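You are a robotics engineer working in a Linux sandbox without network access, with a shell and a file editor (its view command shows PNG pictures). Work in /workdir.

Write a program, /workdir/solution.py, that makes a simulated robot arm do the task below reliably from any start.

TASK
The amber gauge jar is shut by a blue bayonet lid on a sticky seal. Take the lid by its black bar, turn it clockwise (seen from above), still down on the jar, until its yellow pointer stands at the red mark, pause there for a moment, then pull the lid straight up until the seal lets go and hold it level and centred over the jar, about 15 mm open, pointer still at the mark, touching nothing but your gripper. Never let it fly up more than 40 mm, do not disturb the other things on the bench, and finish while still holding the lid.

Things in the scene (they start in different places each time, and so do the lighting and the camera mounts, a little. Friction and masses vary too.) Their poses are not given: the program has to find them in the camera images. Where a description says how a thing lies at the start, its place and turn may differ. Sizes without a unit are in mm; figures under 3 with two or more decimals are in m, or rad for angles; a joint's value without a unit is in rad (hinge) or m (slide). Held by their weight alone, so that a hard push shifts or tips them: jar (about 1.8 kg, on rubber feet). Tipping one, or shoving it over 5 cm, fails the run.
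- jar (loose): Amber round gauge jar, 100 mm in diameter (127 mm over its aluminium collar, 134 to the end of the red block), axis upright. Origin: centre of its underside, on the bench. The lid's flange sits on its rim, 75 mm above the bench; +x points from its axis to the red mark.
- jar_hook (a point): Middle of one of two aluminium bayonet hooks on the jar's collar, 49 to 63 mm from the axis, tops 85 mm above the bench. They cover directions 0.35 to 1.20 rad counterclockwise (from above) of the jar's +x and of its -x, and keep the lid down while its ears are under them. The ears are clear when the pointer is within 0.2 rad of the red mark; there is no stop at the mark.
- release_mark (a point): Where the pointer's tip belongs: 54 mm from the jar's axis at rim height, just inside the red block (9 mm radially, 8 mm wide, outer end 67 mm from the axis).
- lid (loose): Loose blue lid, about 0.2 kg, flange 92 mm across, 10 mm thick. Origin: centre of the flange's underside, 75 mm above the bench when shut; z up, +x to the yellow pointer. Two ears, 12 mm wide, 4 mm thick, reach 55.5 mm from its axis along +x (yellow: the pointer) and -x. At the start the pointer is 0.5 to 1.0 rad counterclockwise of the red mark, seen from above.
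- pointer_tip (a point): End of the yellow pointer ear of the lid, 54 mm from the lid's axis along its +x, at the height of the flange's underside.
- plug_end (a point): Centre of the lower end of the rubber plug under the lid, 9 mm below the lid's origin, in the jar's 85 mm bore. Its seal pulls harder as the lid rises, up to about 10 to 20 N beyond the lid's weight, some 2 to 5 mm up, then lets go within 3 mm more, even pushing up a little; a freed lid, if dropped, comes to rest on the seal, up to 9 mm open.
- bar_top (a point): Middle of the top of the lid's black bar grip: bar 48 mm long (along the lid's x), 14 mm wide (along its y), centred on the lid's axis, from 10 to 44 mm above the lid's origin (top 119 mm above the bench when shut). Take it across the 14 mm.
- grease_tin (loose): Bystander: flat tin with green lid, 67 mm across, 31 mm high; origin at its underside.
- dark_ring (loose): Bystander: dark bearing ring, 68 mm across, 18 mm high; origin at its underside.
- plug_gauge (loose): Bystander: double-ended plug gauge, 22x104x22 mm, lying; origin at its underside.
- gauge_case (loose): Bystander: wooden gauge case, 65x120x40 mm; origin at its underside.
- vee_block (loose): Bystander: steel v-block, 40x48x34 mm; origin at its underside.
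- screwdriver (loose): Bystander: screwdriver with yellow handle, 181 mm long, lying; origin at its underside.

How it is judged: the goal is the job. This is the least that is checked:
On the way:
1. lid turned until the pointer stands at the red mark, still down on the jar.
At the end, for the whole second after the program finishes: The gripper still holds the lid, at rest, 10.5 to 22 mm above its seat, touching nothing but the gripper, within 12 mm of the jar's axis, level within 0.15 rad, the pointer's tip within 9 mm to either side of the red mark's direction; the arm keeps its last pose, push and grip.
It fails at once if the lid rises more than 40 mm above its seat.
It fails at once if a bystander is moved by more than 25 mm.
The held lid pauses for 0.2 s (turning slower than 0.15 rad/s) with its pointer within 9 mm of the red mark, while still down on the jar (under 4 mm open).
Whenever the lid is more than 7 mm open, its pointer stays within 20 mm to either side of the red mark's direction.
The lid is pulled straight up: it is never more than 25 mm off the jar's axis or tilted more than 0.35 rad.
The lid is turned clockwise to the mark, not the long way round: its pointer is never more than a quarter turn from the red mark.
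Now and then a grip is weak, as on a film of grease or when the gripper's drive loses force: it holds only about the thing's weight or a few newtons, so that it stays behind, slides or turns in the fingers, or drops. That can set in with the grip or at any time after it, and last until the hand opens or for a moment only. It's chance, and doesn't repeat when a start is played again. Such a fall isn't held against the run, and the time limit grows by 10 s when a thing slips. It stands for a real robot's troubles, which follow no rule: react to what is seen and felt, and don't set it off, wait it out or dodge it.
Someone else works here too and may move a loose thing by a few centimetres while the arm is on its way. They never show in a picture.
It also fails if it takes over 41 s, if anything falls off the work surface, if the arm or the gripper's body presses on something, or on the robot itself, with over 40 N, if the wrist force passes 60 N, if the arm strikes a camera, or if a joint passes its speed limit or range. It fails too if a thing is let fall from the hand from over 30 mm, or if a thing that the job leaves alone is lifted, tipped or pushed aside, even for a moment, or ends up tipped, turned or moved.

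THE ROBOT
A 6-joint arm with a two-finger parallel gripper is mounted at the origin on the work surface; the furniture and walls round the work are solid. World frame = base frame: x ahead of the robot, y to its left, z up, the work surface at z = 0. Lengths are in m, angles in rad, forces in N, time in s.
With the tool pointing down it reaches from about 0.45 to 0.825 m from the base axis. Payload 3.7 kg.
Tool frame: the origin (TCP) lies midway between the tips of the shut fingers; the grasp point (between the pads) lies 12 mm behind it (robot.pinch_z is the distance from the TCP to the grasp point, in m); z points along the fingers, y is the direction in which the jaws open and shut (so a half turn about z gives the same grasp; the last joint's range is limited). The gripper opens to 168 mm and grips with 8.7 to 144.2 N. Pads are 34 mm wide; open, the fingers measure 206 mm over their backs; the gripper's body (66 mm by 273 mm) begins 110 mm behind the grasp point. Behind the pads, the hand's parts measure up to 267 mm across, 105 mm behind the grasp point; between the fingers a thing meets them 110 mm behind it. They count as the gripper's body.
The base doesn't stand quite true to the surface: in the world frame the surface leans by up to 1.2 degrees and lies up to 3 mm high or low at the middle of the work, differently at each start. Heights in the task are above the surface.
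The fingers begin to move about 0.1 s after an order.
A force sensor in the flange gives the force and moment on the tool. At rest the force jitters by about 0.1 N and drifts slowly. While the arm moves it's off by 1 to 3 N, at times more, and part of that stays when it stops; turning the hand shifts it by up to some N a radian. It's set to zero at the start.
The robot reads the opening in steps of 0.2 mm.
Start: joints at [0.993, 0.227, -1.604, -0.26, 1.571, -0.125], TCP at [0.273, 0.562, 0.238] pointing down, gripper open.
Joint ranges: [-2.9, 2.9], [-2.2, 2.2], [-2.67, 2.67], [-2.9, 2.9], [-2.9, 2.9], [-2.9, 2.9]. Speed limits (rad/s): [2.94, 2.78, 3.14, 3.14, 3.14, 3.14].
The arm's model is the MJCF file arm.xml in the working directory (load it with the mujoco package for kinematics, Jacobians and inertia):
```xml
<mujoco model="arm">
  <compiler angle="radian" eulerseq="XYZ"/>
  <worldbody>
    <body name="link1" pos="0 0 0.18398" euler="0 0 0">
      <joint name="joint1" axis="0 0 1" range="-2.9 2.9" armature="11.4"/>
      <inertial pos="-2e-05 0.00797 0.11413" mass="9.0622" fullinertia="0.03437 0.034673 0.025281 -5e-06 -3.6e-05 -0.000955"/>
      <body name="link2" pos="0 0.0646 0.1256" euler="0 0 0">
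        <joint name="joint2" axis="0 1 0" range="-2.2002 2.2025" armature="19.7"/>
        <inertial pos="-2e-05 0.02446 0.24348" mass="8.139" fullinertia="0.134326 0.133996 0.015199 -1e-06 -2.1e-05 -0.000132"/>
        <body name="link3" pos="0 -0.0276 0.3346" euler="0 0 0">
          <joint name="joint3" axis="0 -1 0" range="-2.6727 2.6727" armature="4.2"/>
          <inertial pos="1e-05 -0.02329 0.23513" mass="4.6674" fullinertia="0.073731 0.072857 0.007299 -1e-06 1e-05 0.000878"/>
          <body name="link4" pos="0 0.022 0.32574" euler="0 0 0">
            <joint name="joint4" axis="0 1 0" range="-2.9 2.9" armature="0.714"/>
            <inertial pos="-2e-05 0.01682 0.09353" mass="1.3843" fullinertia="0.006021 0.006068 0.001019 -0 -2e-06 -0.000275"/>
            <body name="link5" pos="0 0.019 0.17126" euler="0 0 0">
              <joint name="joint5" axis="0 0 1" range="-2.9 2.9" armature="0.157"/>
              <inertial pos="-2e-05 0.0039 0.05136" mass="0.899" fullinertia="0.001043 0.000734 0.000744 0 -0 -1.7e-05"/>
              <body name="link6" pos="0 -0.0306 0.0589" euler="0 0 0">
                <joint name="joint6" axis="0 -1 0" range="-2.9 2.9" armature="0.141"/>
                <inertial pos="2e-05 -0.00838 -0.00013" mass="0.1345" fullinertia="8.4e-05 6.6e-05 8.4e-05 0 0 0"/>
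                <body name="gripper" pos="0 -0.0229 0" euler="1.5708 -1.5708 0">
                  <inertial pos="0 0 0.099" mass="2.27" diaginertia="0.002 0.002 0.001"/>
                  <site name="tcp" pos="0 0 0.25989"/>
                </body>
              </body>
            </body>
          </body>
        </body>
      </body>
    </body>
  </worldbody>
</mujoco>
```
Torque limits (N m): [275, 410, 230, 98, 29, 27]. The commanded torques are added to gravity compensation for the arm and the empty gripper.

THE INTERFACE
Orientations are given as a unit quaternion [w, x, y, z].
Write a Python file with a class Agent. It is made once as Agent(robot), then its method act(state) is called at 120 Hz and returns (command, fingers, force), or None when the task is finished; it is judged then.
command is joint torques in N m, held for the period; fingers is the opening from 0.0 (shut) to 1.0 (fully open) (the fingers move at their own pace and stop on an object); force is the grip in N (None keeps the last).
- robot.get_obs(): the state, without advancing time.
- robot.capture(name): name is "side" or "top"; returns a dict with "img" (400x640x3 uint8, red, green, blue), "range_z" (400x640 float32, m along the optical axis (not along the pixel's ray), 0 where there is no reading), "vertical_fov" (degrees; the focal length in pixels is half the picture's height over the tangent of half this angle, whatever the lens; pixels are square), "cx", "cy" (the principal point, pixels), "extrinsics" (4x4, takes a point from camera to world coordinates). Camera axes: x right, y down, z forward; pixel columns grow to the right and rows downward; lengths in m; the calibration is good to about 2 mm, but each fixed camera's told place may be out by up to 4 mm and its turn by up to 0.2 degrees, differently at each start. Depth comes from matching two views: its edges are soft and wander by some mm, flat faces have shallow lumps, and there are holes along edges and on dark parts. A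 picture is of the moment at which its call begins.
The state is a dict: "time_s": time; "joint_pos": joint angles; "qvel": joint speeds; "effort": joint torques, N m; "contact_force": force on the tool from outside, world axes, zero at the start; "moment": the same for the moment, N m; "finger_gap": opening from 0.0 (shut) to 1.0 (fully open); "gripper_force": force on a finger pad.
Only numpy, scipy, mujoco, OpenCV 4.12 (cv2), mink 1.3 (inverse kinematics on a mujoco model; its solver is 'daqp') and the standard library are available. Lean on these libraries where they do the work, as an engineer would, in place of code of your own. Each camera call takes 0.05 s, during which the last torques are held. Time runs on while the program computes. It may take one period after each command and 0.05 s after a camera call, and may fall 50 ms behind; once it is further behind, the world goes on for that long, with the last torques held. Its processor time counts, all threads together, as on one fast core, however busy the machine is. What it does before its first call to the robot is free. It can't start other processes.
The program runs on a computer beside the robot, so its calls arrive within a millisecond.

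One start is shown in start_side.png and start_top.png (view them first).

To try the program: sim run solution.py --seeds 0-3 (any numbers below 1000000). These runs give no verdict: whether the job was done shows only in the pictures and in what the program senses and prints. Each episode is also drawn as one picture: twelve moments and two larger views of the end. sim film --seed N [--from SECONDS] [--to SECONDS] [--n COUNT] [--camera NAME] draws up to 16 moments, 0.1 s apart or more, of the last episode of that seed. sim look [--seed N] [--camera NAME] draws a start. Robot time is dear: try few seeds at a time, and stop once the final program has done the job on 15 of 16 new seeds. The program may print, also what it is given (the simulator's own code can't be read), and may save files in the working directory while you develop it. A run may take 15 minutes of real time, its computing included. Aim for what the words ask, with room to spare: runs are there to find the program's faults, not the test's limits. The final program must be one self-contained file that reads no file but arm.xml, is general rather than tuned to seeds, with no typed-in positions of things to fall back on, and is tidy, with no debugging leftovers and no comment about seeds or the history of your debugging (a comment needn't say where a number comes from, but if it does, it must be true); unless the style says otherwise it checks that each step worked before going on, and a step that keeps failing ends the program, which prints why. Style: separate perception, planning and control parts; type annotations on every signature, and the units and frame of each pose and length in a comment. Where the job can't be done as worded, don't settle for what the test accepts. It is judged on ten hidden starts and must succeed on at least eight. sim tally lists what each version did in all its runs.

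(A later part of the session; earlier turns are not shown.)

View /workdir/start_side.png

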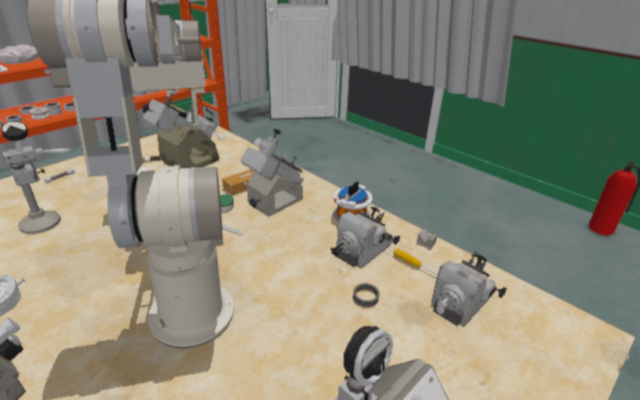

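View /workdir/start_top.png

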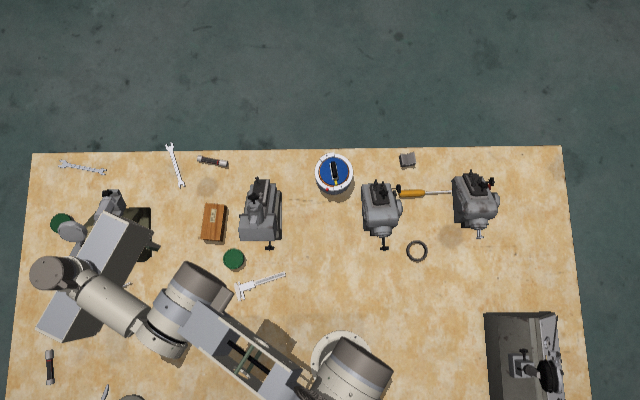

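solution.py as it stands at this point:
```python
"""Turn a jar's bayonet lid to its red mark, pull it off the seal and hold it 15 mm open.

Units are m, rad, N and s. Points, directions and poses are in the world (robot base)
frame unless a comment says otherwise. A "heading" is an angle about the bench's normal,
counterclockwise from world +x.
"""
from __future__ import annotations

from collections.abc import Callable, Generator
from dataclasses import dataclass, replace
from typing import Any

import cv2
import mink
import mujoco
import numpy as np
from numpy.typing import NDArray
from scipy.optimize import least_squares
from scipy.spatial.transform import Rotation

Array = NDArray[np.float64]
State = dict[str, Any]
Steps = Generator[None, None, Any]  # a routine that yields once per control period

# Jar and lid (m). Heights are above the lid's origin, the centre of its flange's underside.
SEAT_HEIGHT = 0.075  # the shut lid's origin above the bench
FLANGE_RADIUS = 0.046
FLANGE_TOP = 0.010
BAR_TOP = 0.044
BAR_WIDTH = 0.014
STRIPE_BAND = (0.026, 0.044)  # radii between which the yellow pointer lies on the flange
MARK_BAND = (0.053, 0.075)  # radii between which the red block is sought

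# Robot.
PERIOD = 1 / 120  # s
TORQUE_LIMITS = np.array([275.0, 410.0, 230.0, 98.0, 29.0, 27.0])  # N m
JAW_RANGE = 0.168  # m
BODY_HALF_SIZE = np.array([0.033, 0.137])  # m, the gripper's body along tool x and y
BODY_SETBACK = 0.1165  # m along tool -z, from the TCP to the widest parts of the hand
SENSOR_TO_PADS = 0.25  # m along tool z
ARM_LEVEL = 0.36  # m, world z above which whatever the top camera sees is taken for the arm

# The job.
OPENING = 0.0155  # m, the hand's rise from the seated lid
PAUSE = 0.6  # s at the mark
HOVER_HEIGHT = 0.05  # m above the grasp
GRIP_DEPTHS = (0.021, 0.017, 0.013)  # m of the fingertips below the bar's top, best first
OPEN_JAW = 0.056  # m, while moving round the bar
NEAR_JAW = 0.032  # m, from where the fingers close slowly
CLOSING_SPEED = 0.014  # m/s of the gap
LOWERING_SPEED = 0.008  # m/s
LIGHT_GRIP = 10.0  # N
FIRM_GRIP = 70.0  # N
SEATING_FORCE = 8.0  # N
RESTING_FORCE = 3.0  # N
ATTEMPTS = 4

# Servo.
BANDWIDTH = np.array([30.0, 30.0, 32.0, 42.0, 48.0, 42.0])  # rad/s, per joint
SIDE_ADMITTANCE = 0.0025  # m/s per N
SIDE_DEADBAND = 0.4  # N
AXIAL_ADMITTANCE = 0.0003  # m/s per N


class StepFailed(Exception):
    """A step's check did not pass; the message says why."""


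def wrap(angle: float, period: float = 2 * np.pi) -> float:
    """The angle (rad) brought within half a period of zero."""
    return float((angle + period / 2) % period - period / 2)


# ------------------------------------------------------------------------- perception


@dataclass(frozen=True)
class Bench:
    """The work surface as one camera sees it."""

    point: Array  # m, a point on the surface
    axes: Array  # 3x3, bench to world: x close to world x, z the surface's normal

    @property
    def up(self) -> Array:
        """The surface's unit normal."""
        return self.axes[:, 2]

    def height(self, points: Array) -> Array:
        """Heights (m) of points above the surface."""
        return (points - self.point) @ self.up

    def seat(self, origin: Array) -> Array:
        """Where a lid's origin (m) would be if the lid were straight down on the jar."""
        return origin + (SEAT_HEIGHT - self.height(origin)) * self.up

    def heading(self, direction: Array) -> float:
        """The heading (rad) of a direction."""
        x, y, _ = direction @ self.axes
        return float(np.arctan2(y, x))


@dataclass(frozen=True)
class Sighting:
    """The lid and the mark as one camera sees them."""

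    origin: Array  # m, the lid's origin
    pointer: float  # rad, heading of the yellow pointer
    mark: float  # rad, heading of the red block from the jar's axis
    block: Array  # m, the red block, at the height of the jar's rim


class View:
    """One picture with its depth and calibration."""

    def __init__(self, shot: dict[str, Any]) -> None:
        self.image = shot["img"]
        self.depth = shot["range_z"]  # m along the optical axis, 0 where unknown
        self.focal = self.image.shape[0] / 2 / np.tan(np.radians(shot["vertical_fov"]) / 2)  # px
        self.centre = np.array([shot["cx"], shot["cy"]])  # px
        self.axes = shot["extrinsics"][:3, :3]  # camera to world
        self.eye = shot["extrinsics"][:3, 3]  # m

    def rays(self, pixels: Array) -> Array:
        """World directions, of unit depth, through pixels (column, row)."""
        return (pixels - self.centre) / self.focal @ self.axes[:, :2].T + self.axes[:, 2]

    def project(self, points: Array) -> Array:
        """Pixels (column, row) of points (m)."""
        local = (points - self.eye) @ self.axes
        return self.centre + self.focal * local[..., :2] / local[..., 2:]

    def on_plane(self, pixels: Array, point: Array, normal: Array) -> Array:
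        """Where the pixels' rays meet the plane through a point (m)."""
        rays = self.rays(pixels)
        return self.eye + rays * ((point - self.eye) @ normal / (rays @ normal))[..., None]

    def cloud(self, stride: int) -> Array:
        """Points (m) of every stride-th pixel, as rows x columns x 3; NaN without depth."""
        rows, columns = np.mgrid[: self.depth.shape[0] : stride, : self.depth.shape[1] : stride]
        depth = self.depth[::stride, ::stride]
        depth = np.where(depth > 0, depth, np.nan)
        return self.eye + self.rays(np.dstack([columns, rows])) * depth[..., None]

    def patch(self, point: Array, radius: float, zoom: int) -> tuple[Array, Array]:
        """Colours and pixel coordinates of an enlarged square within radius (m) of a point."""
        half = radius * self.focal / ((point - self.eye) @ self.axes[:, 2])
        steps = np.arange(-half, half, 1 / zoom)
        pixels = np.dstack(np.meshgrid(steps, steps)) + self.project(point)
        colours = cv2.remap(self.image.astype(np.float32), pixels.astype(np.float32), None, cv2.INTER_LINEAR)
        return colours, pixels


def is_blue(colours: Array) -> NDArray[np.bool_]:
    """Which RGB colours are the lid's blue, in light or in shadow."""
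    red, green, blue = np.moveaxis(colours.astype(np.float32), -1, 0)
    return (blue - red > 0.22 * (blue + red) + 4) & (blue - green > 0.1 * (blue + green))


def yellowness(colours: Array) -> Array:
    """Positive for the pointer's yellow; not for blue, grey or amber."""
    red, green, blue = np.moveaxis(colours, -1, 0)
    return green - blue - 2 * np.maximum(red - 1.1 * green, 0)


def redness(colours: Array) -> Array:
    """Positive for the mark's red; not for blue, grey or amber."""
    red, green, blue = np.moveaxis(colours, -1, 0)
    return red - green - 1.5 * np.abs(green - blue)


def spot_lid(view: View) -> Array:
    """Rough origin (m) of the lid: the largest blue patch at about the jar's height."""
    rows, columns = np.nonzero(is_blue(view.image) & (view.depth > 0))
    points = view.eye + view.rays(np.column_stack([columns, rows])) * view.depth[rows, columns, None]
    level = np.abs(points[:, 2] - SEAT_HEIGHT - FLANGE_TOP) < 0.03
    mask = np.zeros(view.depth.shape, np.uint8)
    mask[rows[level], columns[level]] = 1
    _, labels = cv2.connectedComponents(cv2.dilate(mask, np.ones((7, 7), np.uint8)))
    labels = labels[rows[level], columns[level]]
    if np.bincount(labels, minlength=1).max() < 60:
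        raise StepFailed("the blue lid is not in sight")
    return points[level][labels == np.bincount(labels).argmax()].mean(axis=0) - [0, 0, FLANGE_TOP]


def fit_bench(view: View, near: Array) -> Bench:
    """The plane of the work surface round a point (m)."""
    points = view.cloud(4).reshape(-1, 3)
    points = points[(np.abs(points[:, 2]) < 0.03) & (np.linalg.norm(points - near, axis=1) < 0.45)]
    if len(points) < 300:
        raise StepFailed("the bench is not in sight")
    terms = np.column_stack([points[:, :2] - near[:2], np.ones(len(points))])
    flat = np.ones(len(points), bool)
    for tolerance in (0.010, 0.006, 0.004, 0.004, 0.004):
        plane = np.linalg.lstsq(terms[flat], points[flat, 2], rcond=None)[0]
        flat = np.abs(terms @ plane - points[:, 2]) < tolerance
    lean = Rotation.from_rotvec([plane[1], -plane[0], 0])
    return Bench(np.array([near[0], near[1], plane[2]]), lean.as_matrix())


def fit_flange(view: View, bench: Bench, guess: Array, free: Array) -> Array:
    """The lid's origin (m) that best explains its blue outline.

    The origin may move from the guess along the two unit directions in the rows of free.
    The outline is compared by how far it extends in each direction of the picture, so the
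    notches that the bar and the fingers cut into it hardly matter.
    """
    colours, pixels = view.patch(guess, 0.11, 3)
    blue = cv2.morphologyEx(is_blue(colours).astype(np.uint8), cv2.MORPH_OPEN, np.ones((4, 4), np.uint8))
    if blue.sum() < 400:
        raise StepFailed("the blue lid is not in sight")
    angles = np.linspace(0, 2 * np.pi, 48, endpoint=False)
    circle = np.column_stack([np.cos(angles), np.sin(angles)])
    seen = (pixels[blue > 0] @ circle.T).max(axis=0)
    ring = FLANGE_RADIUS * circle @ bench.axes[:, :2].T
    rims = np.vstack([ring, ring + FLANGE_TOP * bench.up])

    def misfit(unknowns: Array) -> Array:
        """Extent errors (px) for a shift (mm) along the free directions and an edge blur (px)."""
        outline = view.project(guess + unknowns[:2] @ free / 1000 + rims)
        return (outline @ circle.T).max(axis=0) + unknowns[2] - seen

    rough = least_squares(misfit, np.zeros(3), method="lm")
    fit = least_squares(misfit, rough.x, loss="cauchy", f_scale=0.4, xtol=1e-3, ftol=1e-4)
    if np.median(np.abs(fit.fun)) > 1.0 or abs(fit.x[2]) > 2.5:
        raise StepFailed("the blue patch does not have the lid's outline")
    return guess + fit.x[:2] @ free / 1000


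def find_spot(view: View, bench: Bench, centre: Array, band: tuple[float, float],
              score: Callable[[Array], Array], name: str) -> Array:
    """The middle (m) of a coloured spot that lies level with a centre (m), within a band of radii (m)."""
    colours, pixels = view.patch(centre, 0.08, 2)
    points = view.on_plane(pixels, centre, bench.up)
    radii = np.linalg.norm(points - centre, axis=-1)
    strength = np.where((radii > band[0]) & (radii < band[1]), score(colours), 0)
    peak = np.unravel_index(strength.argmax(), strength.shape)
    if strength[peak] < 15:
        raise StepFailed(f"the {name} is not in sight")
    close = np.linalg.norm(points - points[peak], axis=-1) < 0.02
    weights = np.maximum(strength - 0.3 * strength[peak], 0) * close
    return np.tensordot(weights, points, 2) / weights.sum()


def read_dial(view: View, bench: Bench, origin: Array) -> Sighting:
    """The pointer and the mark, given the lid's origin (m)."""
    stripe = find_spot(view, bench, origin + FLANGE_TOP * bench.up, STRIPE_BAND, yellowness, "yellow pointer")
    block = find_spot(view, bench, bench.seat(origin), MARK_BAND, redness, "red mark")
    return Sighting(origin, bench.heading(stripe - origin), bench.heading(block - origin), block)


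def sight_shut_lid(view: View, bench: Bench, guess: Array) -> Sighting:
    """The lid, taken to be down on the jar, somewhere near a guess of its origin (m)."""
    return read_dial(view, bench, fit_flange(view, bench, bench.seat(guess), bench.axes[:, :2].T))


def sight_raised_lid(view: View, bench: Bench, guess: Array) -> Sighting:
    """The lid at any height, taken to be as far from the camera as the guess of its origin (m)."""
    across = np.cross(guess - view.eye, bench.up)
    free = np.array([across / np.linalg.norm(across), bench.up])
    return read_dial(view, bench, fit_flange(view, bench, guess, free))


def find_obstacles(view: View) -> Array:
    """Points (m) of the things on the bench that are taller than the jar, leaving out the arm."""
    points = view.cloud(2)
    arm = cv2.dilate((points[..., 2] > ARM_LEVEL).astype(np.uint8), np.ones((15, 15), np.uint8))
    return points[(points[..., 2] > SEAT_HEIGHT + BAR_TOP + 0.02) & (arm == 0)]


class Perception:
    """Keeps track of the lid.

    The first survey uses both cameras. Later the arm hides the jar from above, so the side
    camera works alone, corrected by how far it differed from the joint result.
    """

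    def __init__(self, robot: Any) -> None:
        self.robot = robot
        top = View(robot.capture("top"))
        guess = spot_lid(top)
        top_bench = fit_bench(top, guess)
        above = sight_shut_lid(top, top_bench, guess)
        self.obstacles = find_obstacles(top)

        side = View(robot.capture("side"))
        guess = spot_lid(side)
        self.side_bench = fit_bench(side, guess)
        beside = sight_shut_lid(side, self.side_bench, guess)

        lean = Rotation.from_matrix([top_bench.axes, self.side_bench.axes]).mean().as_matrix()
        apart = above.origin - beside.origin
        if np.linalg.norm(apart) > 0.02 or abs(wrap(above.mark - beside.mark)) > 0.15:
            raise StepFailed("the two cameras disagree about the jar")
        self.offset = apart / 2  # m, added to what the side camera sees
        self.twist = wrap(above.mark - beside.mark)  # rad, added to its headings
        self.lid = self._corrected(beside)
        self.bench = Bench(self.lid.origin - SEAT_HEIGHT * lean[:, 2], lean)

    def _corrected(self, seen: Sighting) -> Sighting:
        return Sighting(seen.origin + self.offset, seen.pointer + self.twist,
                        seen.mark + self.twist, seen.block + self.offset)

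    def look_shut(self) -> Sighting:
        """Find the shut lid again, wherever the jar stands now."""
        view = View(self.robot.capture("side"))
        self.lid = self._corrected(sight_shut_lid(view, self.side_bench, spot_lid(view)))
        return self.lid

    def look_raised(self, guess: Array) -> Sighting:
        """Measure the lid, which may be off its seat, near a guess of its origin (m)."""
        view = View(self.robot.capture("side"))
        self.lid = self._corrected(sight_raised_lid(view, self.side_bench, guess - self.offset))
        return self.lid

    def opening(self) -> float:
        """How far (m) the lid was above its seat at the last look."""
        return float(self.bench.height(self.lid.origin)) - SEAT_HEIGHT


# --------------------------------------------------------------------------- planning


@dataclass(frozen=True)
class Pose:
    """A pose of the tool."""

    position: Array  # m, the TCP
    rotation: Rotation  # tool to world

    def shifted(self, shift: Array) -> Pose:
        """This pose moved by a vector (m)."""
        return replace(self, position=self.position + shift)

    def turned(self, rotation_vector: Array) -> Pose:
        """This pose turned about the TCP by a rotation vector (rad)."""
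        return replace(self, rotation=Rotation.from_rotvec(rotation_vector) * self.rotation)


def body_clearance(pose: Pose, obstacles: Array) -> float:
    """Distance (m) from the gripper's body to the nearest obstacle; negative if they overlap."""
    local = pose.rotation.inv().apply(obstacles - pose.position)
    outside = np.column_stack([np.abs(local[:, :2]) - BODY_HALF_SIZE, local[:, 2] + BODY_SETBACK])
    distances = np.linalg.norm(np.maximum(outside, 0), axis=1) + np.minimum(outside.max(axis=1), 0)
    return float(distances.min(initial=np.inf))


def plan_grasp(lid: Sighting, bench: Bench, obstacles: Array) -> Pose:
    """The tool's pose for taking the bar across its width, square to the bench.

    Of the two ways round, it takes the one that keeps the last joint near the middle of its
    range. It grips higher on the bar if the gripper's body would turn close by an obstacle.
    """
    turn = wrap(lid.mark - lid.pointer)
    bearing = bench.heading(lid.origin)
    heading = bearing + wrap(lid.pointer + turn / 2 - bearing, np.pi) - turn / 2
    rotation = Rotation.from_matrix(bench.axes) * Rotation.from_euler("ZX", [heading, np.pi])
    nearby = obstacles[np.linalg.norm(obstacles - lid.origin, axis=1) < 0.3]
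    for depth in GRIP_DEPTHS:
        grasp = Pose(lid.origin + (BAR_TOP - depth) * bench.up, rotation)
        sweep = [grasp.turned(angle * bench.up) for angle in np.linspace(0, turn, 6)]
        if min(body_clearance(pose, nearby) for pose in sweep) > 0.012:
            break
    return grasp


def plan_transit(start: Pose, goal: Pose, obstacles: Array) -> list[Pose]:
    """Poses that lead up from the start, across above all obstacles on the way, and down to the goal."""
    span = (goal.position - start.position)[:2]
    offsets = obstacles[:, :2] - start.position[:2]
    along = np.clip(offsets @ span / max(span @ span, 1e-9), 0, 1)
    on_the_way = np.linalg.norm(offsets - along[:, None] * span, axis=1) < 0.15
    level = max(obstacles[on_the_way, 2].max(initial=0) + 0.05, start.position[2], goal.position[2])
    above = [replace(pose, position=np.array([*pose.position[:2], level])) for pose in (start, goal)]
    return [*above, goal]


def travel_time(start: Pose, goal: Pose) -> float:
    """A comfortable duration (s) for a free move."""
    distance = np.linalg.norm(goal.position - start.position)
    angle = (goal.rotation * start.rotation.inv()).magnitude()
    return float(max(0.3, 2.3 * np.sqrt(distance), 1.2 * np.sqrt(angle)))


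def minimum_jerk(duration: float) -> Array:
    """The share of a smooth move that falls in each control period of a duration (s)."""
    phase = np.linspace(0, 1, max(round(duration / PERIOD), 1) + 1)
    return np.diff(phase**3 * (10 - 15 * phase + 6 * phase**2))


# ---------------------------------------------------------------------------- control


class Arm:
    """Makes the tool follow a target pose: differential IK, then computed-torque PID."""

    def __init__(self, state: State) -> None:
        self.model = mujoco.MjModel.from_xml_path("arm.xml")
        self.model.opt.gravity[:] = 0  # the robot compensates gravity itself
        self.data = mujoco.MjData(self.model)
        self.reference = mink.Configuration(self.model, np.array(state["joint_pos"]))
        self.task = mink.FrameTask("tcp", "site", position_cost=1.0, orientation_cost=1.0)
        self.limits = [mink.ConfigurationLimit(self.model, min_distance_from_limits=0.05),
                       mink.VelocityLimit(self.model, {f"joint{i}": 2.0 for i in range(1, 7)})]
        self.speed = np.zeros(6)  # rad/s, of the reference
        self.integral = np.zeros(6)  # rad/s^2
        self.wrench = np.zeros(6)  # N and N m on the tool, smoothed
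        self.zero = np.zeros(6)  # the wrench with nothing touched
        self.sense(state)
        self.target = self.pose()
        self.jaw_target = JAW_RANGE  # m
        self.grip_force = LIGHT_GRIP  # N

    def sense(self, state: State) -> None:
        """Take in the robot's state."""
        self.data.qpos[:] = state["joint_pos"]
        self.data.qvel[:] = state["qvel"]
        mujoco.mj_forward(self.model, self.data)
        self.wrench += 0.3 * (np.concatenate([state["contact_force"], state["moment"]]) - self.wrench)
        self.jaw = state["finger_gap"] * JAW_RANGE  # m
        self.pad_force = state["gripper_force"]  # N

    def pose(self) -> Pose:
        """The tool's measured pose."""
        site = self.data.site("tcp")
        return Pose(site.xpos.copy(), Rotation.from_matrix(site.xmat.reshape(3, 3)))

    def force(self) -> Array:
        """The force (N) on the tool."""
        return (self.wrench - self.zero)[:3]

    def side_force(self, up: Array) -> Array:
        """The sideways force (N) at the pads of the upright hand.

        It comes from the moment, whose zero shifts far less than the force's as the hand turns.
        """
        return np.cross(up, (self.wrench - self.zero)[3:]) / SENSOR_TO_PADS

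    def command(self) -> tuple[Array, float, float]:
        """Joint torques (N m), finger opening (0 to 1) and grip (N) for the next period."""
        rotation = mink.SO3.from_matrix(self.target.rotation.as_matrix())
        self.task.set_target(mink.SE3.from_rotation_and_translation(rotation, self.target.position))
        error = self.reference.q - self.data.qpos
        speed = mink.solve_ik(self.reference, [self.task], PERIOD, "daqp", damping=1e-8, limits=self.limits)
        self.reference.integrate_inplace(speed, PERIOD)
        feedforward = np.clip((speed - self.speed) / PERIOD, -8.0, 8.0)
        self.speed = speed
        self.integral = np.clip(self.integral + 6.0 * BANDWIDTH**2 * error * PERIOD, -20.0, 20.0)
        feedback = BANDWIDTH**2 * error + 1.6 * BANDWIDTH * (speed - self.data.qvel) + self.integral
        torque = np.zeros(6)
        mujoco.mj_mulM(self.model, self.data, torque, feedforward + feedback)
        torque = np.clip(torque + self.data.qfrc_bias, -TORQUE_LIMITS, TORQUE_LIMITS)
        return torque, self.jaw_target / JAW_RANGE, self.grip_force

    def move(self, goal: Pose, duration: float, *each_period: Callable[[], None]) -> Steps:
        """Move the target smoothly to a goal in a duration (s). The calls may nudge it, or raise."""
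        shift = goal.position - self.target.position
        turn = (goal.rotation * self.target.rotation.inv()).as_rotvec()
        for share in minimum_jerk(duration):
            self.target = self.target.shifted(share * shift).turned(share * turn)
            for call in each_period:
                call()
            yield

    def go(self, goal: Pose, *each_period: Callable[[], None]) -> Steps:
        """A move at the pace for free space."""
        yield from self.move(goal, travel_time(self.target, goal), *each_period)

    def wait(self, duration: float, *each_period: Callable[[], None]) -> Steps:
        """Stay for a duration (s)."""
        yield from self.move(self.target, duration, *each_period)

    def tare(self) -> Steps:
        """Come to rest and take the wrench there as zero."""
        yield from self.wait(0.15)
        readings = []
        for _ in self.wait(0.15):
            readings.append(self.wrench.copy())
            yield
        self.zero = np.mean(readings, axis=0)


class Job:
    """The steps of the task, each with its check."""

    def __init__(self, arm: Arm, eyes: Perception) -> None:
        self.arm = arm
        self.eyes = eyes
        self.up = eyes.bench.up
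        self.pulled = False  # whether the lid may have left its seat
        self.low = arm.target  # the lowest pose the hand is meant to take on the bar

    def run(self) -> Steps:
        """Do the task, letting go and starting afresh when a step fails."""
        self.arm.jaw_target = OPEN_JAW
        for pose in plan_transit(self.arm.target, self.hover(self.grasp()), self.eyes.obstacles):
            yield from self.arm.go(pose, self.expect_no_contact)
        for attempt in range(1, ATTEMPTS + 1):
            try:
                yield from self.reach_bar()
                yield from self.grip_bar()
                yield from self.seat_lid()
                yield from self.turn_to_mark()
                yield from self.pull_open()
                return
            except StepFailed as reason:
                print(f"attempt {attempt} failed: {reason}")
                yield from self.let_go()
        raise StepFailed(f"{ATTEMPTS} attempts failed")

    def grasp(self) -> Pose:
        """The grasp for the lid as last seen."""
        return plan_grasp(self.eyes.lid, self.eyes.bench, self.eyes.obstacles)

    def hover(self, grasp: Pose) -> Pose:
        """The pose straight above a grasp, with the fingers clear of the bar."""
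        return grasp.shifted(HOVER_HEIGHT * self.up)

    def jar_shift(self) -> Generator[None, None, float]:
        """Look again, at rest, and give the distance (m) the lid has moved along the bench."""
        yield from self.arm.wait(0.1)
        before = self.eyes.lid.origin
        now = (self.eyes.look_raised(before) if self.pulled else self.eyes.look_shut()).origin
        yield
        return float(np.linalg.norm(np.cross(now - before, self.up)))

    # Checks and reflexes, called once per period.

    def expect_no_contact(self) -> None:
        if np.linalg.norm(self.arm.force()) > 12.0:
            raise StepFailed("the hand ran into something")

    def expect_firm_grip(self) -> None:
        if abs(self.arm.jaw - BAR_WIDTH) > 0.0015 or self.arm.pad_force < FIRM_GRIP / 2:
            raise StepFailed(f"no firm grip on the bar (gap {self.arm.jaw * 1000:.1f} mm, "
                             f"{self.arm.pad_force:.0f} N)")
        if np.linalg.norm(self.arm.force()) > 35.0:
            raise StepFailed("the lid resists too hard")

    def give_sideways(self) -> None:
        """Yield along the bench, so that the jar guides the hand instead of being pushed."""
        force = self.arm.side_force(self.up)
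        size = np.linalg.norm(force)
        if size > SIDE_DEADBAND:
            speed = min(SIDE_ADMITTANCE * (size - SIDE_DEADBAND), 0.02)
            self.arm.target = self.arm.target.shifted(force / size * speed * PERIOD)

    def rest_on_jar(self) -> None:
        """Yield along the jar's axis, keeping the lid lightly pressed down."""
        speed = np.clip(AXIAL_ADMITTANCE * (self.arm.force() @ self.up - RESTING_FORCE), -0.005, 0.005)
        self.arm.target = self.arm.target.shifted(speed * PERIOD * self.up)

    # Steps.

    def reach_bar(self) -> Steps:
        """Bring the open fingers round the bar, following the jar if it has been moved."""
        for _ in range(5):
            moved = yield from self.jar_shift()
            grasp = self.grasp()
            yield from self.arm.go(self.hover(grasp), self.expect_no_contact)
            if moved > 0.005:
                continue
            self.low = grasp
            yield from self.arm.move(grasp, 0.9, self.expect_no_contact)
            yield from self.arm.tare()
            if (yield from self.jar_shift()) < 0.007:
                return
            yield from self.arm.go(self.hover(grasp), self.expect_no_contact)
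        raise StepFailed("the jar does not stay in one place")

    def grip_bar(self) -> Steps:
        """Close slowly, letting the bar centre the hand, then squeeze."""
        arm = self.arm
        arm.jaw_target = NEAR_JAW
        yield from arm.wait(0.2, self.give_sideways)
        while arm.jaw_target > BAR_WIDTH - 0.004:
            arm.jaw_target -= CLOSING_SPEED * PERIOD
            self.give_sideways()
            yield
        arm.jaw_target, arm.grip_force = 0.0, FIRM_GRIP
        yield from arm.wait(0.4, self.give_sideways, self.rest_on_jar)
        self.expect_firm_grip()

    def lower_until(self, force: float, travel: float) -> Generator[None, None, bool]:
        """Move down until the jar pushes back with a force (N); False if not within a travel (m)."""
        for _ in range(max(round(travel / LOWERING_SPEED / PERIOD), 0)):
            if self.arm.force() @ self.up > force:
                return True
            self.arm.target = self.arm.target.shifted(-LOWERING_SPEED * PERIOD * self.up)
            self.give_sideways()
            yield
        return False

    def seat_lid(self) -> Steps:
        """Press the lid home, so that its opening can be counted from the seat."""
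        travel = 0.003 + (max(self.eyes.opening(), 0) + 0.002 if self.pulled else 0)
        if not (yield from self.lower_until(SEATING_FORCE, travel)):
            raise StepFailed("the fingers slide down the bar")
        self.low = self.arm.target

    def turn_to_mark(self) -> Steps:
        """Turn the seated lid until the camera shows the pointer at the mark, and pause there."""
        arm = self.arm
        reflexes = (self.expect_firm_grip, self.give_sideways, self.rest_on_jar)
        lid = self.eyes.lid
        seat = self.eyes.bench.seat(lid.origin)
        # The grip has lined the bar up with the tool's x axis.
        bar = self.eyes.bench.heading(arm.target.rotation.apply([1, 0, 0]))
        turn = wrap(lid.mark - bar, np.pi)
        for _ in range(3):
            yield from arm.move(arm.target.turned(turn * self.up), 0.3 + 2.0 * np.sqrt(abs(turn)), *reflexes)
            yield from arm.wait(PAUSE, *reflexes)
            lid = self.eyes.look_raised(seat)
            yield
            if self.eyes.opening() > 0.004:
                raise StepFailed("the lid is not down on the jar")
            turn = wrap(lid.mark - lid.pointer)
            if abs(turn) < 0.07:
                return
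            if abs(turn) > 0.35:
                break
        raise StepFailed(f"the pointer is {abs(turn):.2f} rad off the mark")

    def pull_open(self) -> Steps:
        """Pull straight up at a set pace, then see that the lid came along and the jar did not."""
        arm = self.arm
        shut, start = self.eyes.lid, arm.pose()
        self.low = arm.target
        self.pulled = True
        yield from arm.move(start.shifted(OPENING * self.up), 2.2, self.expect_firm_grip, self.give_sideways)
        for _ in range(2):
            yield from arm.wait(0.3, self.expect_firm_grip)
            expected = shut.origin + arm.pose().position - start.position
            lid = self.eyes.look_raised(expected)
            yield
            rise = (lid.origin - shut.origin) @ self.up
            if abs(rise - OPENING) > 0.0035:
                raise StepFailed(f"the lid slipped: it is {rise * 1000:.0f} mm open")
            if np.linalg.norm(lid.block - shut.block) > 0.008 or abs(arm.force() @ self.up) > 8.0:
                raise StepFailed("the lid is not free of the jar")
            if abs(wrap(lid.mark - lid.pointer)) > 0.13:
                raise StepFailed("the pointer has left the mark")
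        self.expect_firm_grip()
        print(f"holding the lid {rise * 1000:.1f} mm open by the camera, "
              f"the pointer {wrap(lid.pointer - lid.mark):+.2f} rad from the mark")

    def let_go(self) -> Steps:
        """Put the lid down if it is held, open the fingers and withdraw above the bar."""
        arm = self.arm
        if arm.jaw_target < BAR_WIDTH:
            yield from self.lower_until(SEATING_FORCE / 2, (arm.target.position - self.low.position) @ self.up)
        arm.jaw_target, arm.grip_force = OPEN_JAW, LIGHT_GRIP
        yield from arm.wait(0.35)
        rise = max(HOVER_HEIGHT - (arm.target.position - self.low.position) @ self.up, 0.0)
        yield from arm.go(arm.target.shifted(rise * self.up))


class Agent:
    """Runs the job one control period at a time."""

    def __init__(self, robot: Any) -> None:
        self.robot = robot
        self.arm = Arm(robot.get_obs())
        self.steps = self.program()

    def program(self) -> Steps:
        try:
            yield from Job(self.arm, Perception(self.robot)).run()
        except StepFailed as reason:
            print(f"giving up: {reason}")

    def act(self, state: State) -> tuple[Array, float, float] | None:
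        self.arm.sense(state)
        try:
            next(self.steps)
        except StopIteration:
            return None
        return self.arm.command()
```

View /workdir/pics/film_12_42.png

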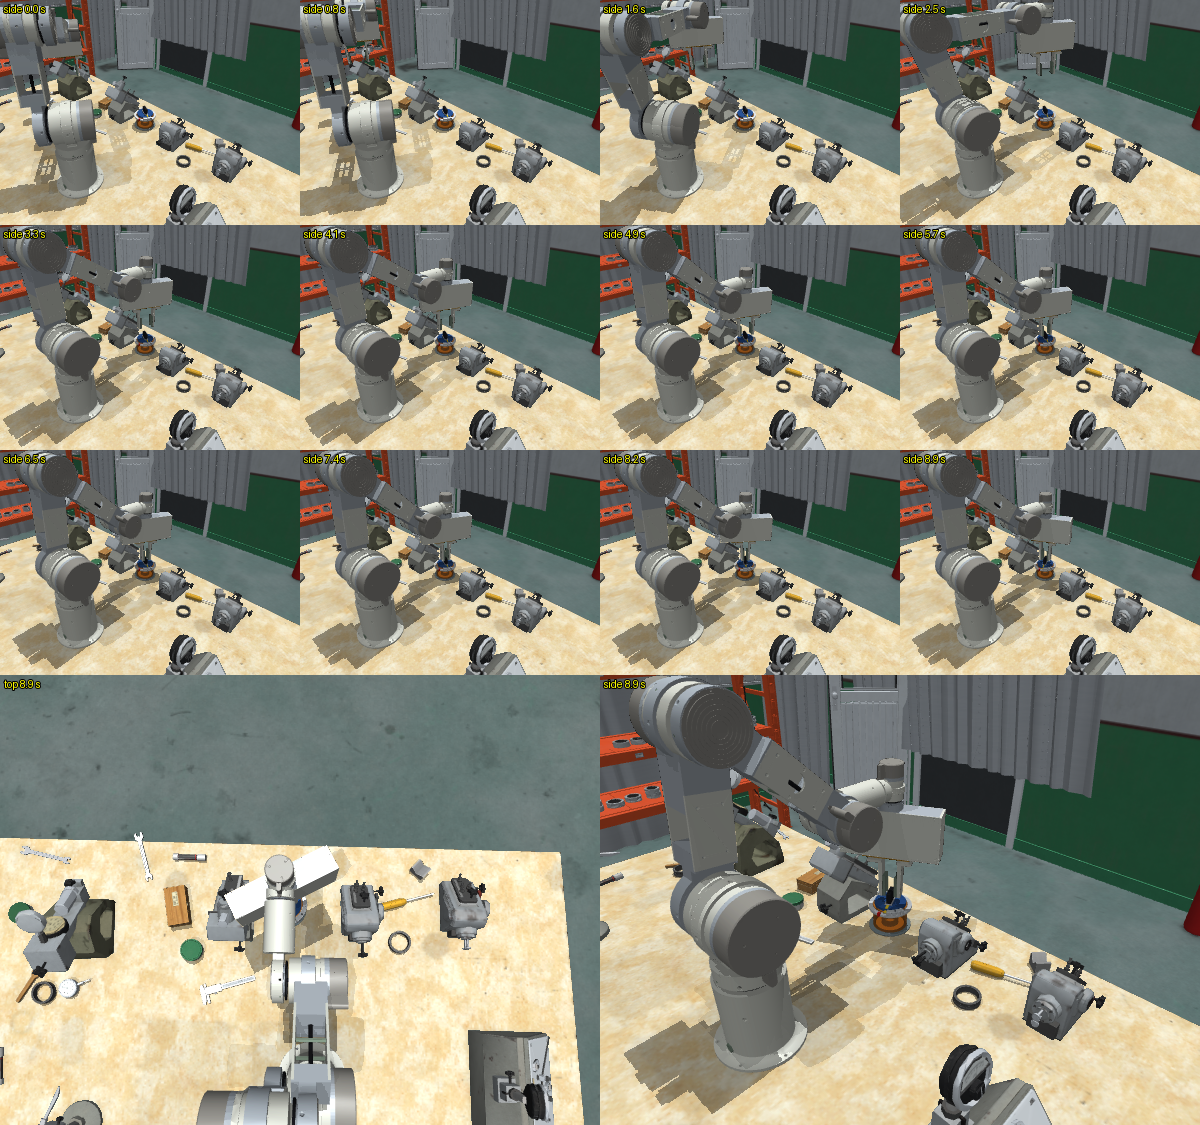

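```bash
cd /workdir; python - <<'E'
s=open('solution.py').read()
def rep(a,b):
    global s
    assert s.count(a)==1,a
    s=s.replace(a,b)
a=s.index('def find_obstacles'); b=s.index('class Perception')
s=s[:a]+'''def find_obstacles(view: View, bench: Bench, lid: Array) -> Array:
    """Points (m) of the things on the bench, leaving out the arm and the jar under a lid's origin (m)."""
    points = view.cloud(2)
    arm = cv2.dilate((points[..., 2] > ARM_LEVEL).astype(np.uint8), np.ones((15, 15), np.uint8))
    points = points[(bench.height(points) > 0.015) & (arm == 0)]
    return points[np.linalg.norm((points - lid)[:, :2], axis=1) > JAR_RADIUS + 0.02]


'''+s[b:]
rep("        self.obstacles = find_obstacles(top)\n","        obstacles = find_obstacles(top, top_bench, above.origin)\n")
rep("        self.lid = self._corrected(beside)\n","        self.obstacles = obstacles - apart / 2  # m\n        self.lid = self._corrected(beside)\n")
rep("FLANGE_RADIUS = 0.046\n","JAR_RADIUS = 0.067  # to the end of the red block\nFLANGE_RADIUS = 0.046\n")
a=s.index('def body_clearance'); b=s.index('def plan_transit')
s=s[:a]+'''@dataclass(frozen=True)
class Plan:
    """How to take the lid."""

    grasp: Pose
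    jar_shift: Array  # m, how to move the jar before the turn; zero unless the hand lacks room


def body_clearance(pose: Pose, obstacles: Array) -> float:
    """Distance (m) from the gripper's body to the nearest obstacle; negative if they overlap."""
    local = pose.rotation.inv().apply(obstacles - pose.position)
    outside = np.column_stack([np.abs(local[:, :2]) - BODY_HALF_SIZE, local[:, 2] + BODY_SETBACK])
    distances = np.linalg.norm(np.maximum(outside, 0), axis=1) + np.minimum(outside.max(axis=1), 0)
    return float(distances.min(initial=np.inf))


def plan_grasp(lid: Sighting, bench: Bench, obstacles: Array) -> Plan:
    """Take the bar across its width, square to the bench, with room for the hand to turn.

    Of the two ways round, it takes the one that keeps the last joint near the middle of its
    range. Beside a tall obstacle it grips higher on the bar; if the gripper's body would still
    swing into the obstacle, it finds the least shift of the jar that makes room.
    """
    turn = wrap(lid.mark - lid.pointer)
    bearing = bench.heading(lid.origin)
    heading = bearing + wrap(lid.pointer + turn / 2 - bearing, np.pi) - turn / 2
    rotation = Rotation.from_matrix(bench.axes) * Rotation.from_euler("ZX", [heading, np.pi])
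    nearby = obstacles[np.linalg.norm(obstacles - lid.origin, axis=1) < 0.3]
    tall = nearby[bench.height(nearby) > SEAT_HEIGHT + BODY_SETBACK]

    def room(pose: Pose) -> float:
        """The least clearance (m) during the turn from a pose."""
        return min(body_clearance(pose.turned(angle * bench.up), tall) for angle in np.linspace(0, turn, 7))

    for depth, margin in GRIP_CHOICES:
        grasp = Pose(lid.origin + (BAR_TOP - depth) * bench.up, rotation)
        if room(grasp) > margin:
            return Plan(grasp, np.zeros(3))

    if body_clearance(grasp, tall) < 0:
        raise StepFailed("the gripper's body does not fit between the jar and its neighbour")
    away = lid.origin - tall[np.linalg.norm(tall - lid.origin, axis=1).argsort()[:50]].mean(axis=0)
    away -= (away @ bench.up) * bench.up
    for distance in np.arange(0.01, MAX_JAR_SHIFT + 0.001, 0.005):
        shift = distance * away / np.linalg.norm(away)
        floor_space = np.linalg.norm((nearby - lid.origin - shift)[:, :2], axis=1).min() - JAR_RADIUS
        if room(grasp.shifted(shift)) > GRIP_CHOICES[0][1] and floor_space > 0.01:
            return Plan(grasp, shift)
    raise StepFailed("there is no room to turn the hand")


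'''+s[b:]
rep('''GRIP_DEPTHS = (0.021, 0.017, 0.013)  # m of the fingertips below the bar's top, best first
''','''PULL_TIME = 0.28  # s
# Depth of the fingertips below the bar's top, and the clearance the body must then have (m).
GRIP_CHOICES = ((0.021, 0.012), (0.017, 0.012), (0.014, 0.006))
MAX_JAR_SHIFT = 0.03  # m
CARRY_HEIGHT = 0.005  # m, the hand's rise while it shifts the jar
''')
rep('''self.hover(self.grasp()), self.eyes''','''self.hover(self.plan().grasp), self.eyes''')
rep('''                yield from self.reach_bar()
                yield from self.grip_bar()
                yield from self.seat_lid()
''','''                plan = yield from self.reach_bar()
                yield from self.grip_bar()
                yield from self.seat_lid()
                if plan.jar_shift.any():
                    yield from self.make_room(plan.jar_shift)
''')
rep('''    def grasp(self) -> Pose:
        """The grasp for the lid as last seen."""''','''    def plan(self) -> Plan:
        """The plan for the lid as last seen."""''')
s=s.replace("self.jar_shift()","self.look_again()").replace("def jar_shift(","def look_again(")
rep('''    def reach_bar(self) -> Steps:''','''    def reach_bar(self) -> Generator[None, None, Plan]:''')
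rep('''            grasp = self.grasp()
''','''            plan = self.plan()
            grasp = plan.grasp
''')
rep('''< 0.007:
                return
''','''< 0.007:
                return plan
''')
rep('''        if np.linalg.norm(self.arm.force()) > 35.0:
            raise StepFailed("the lid resists too hard")
''','''        if np.linalg.norm(self.arm.force()) > 40.0:
            raise StepFailed("the lid resists too hard")

    def expect_free_turn(self) -> None:
        if np.linalg.norm(self.arm.side_force(self.up)) > 7.0:
            raise StepFailed("the hand ran into something while turning")
''')
rep("reflexes = (self.expect_firm_grip, self","reflexes = (self.expect_firm_grip, self.expect_free_turn, self")
rep('''    def turn_to_mark(self)''','''    def make_room(self, shift: Array) -> Steps:
        """Carry the jar by its still hooked lid, just off the bench, along a short vector (m)."""
        arm = self.arm
        if self.pulled or abs(wrap(self.eyes.lid.pointer - self.eyes.lid.mark)) < 0.35:
            raise StepFailed("the jar must be moved, but its lid is no longer hooked")
        print(f"moving the jar {np.linalg.norm(shift) * 1000:.0f} mm to give the hand room to turn")
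        goal = self.eyes.lid.origin + shift
        yield from arm.move(arm.target.shifted(CARRY_HEIGHT * self.up), 0.6, self.expect_firm_grip)
        if arm.force() @ self.up > -10.0:
            raise StepFailed("the jar did not come up with the lid")
        yield from arm.move(arm.target.shifted(shift), 0.9, self.expect_firm_grip)
        if not (yield from self.lower_until(SEATING_FORCE, CARRY_HEIGHT + 0.003)):
            raise StepFailed("the fingers slide down the bar")
        self.low = arm.target
        yield from arm.wait(0.3, self.give_sideways, self.rest_on_jar)
        if np.linalg.norm(self.eyes.look_shut().origin - goal) > 0.007:
            raise StepFailed("the jar did not follow the hand")
        yield

    def turn_to_mark(self)''')
rep('''        """Pull straight up at a set pace, then see that the lid came along and the jar did not."""
''','''        """Pull straight up, then see that the lid came along and the jar did not.

        The seal can be as strong as the jar is heavy, so a slow pull would lift the jar. The pull
        is brisk, for the jar's inertia to hold it down, and stiff, so the lid cannot fly up.
        """
''')
rep("2.2, self.expect_firm_grip, self.give_sideways)","PULL_TIME, self.expect_firm_grip)\n        yield from arm.wait(0.2, self.expect_firm_grip)")
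open('solution.py','w').write(s)
d=open('dev_base.py').read()
d+='''
_pg=plan_grasp
def plan_grasp(lid,bench,obs):
    p=_pg(lid,bench,obs); t=wrap(lid.mark-lid.pointer)
    print('  plan',(lid.origin*1000).round(1),'mark %.2f turn %.2f depth %.0f'%(wrap(lid.mark-np.pi),t,44-1000*(p.grasp.position-lid.origin)@bench.up),[round(1000*body_clearance(p.grasp.turned(a*bench.up),obs)) for a in (0,t/2,t)],(p.jar_shift*1000).round())
    return p
_lr=Perception.look_raised
def _l(s,g):
    r=_lr(s,g); print('  raised open %.1f ptr-mark %.3f mark %.3f'%(s.opening()*1000,wrap(r.pointer-r.mark),wrap(r.mark-np.pi)),(r.block*1000).round(1)); return r
Perception.look_raised=_l
'''
open('dev_base.py','w').write(d)
E
cat solution.py dev_base.py > dev.py; sim run dev.py --seeds 1,42,44,27
```

```text
seed 1: ran (12.63 s)
  peaks (forces smoothed over 0.04 s; joint_speed as a share of its limit): {'wrist_N': 12.54, 'joint_speed': 0.39}
  printed:
      plan [611.4  99.7  72.1] mark 0.53 turn -0.69 depth 21 [55, 39, 41] [0. 0. 0.]
      plan [611.4  98.6  72.1] mark 0.51 turn -0.69 depth 21 [56, 41, 41] [0. 0. 0.]
      raised open 0.6 ptr-mark -0.064 mark 0.541 [552.3  65.   73.2]
      raised open 14.0 ptr-mark -0.082 mark 0.518 [555.1  67.6  73.2]
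      raised open 14.1 ptr-mark -0.079 mark 0.519 [555.2  67.5  73.2]
    holding the lid 13.6 mm open by the camera, the pointer -0.08 rad from the mark
    data/r166321_1649.pkl
    go@0.0 s1.4 z-3/3 | reach_bar@3.5 s0.3 z-1/1 | grip_bar@5.3 s2.7 z-2/4 | seat_lid@7.5 s1.1 z0/8 | turn_to_mark@7.5 s2.4 z-2/11 | pull_open@10.1 s3.9 z-15/0 | x@11.3 s0.1 z-3/0
seed 42: ran (15.32 s)
  peaks (forces smoothed over 0.04 s; joint_speed as a share of its limit): {'wrist_N': 19.46, 'joint_speed': 0.41}
  printed:
      plan [502.9  89.4  78.9] mark 0.22 turn -0.91 depth 14 [26, 5, 5] [  8. -13.  -0.]
      plan [503.2  89.7  78.9] mark 0.24 turn -0.89 depth 14 [25, 5, 4] [  8. -13.  -0.]
    moving the jar 15 mm to give the hand room to turn
      raised open -0.1 ptr-mark -0.065 mark 0.235 [446.8  61.2  78.5]
      raised open 13.1 ptr-mark -0.114 mark 0.223 [448.1  62.1  78.5]
      raised open 13.1 ptr-mark -0.115 mark 0.222 [448.   62.1  78.5]
    holding the lid 13.2 mm open by the camera, the pointer -0.11 rad from the mark
    data/r166427_1652.pkl
    go@0.0 s1.4 z-3/3 | reach_bar@3.4 s0.2 z-1/1 | grip_bar@5.2 s3.2 z-1/4 | seat_lid@7.4 s0.7 z0/4 | make_room@7.4 s2.6 z-21/13 | turn_to_mark@10.0 s2.1 z-3/13 | pull_open@12.8 s4.4 z-18/3 | x@14.0 s0.2 z-3/0
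seed 44: ran (12.38 s)
  peaks (forces smoothed over 0.04 s; joint_speed as a share of its limit): {'wrist_N': 12.71, 'joint_speed': 0.41}
  printed:
      plan [488.   88.4  72.4] mark 0.56 turn -0.67 depth 14 [45, 11, 6] [0. 0. 0.]
      plan [488.3  86.5  72.4] mark 0.53 turn -0.67 depth 14 [44, 10, 6] [0. 0. 0.]
      raised open 1.9 ptr-mark -0.045 mark 0.546 [430.3  51.3  72.3]
      raised open 15.2 ptr-mark -0.053 mark 0.539 [432.5  53.4  72.3]
      raised open 15.2 ptr-mark -0.055 mark 0.532 [432.4  53.4  72.3]
    holding the lid 13.3 mm open by the camera, the pointer -0.05 rad from the mark
    data/r166331_1653.pkl
    go@0.0 s1.3 z-3/4 | reach_bar@3.3 s0.4 z-1/2 | grip_bar@5.1 s3.4 z-0/4 | seat_lid@7.3 s0.5 z0/4 | turn_to_mark@7.3 s2.5 z-1/11 | pull_open@9.9 s2.7 z-14/1 | x@11.1 s0.1 z-3/0
seed 27: ran (21.07 s)
  peaks (forces smoothed over 0.04 s; joint_speed as a share of its limit): {'wrist_N': 11.06, 'joint_speed': 0.41}
  printed:
      plan [528.7  78.7  77.1] mark -0.22 turn -0.59 depth 21 [17, 14, 31] [0. 0. 0.]
      plan [528.2  79.1  77.1] mark -0.21 turn -0.58 depth 21 [17, 13, 29] [0. 0. 0.]
      raised open 1.6 ptr-mark 0.013 mark -0.190 [465.5  92.6  76.3]
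      raised open 12.2 ptr-mark -0.155 mark -0.192 [466.2  92.8  76.3]
    attempt 1 failed: the lid slipped: it is 11 mm open
      raised open 5.1 ptr-mark -0.137 mark -0.193 [466.7  92.9  76.3]
      plan [529.9  78.2  82.2] mark -0.19 turn 0.14 depth 21 [46, 37, 28] [0. 0. 0.]
      raised open 3.0 ptr-mark -0.224 mark -0.164 [465.8  92.5  76.3]
      raised open 4.0 ptr-mark -0.059 mark -0.190 [465.6  92.5  76.3]
      raised open 18.6 ptr-mark -0.107 mark -0.195 [465.9  92.6  76.3]
      raised open 18.5 ptr-mark -0.105 mark -0.195 [465.9  92.6  76.3]
    holding the lid 14.5 mm open by the camera, the pointer -0.11 rad from the mark
    data/r166718_1651.pkl
    go@0.0 s1.5 z-3/4 | reach_bar@3.5 s0.7 z-1/2 | grip_bar@5.3 s2.8 z-2/6 | seat_lid@7.5 s0.2 z0/5 | turn_to_mark@7.5 s1.9 z-1/11 | pull_open@9.9 s3.5 z-12/2 | let_go@10.8 s1.5 z-4/4 | reach_bar@12.6 s0.5 z-1/2 | grip_bar@14.6 s2.9 z-1/3 | seat_lid@16.7 s1.7 z0/8 | turn_to_mark@16.8 s1.9 z0/8 | pull_open@18.6 s1.0 z-5/3 | x@19.8 s0.1 z-3/0
seed 1 drawn, picture: /workdir/pics/film_16_1.png
seed 27 drawn, picture: /workdir/pics/film_16_27.png
seed 42 drawn, picture: /workdir/pics/film_16_42.png
seed 44 drawn, picture: /workdir/pics/film_16_44.png
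4 run
```

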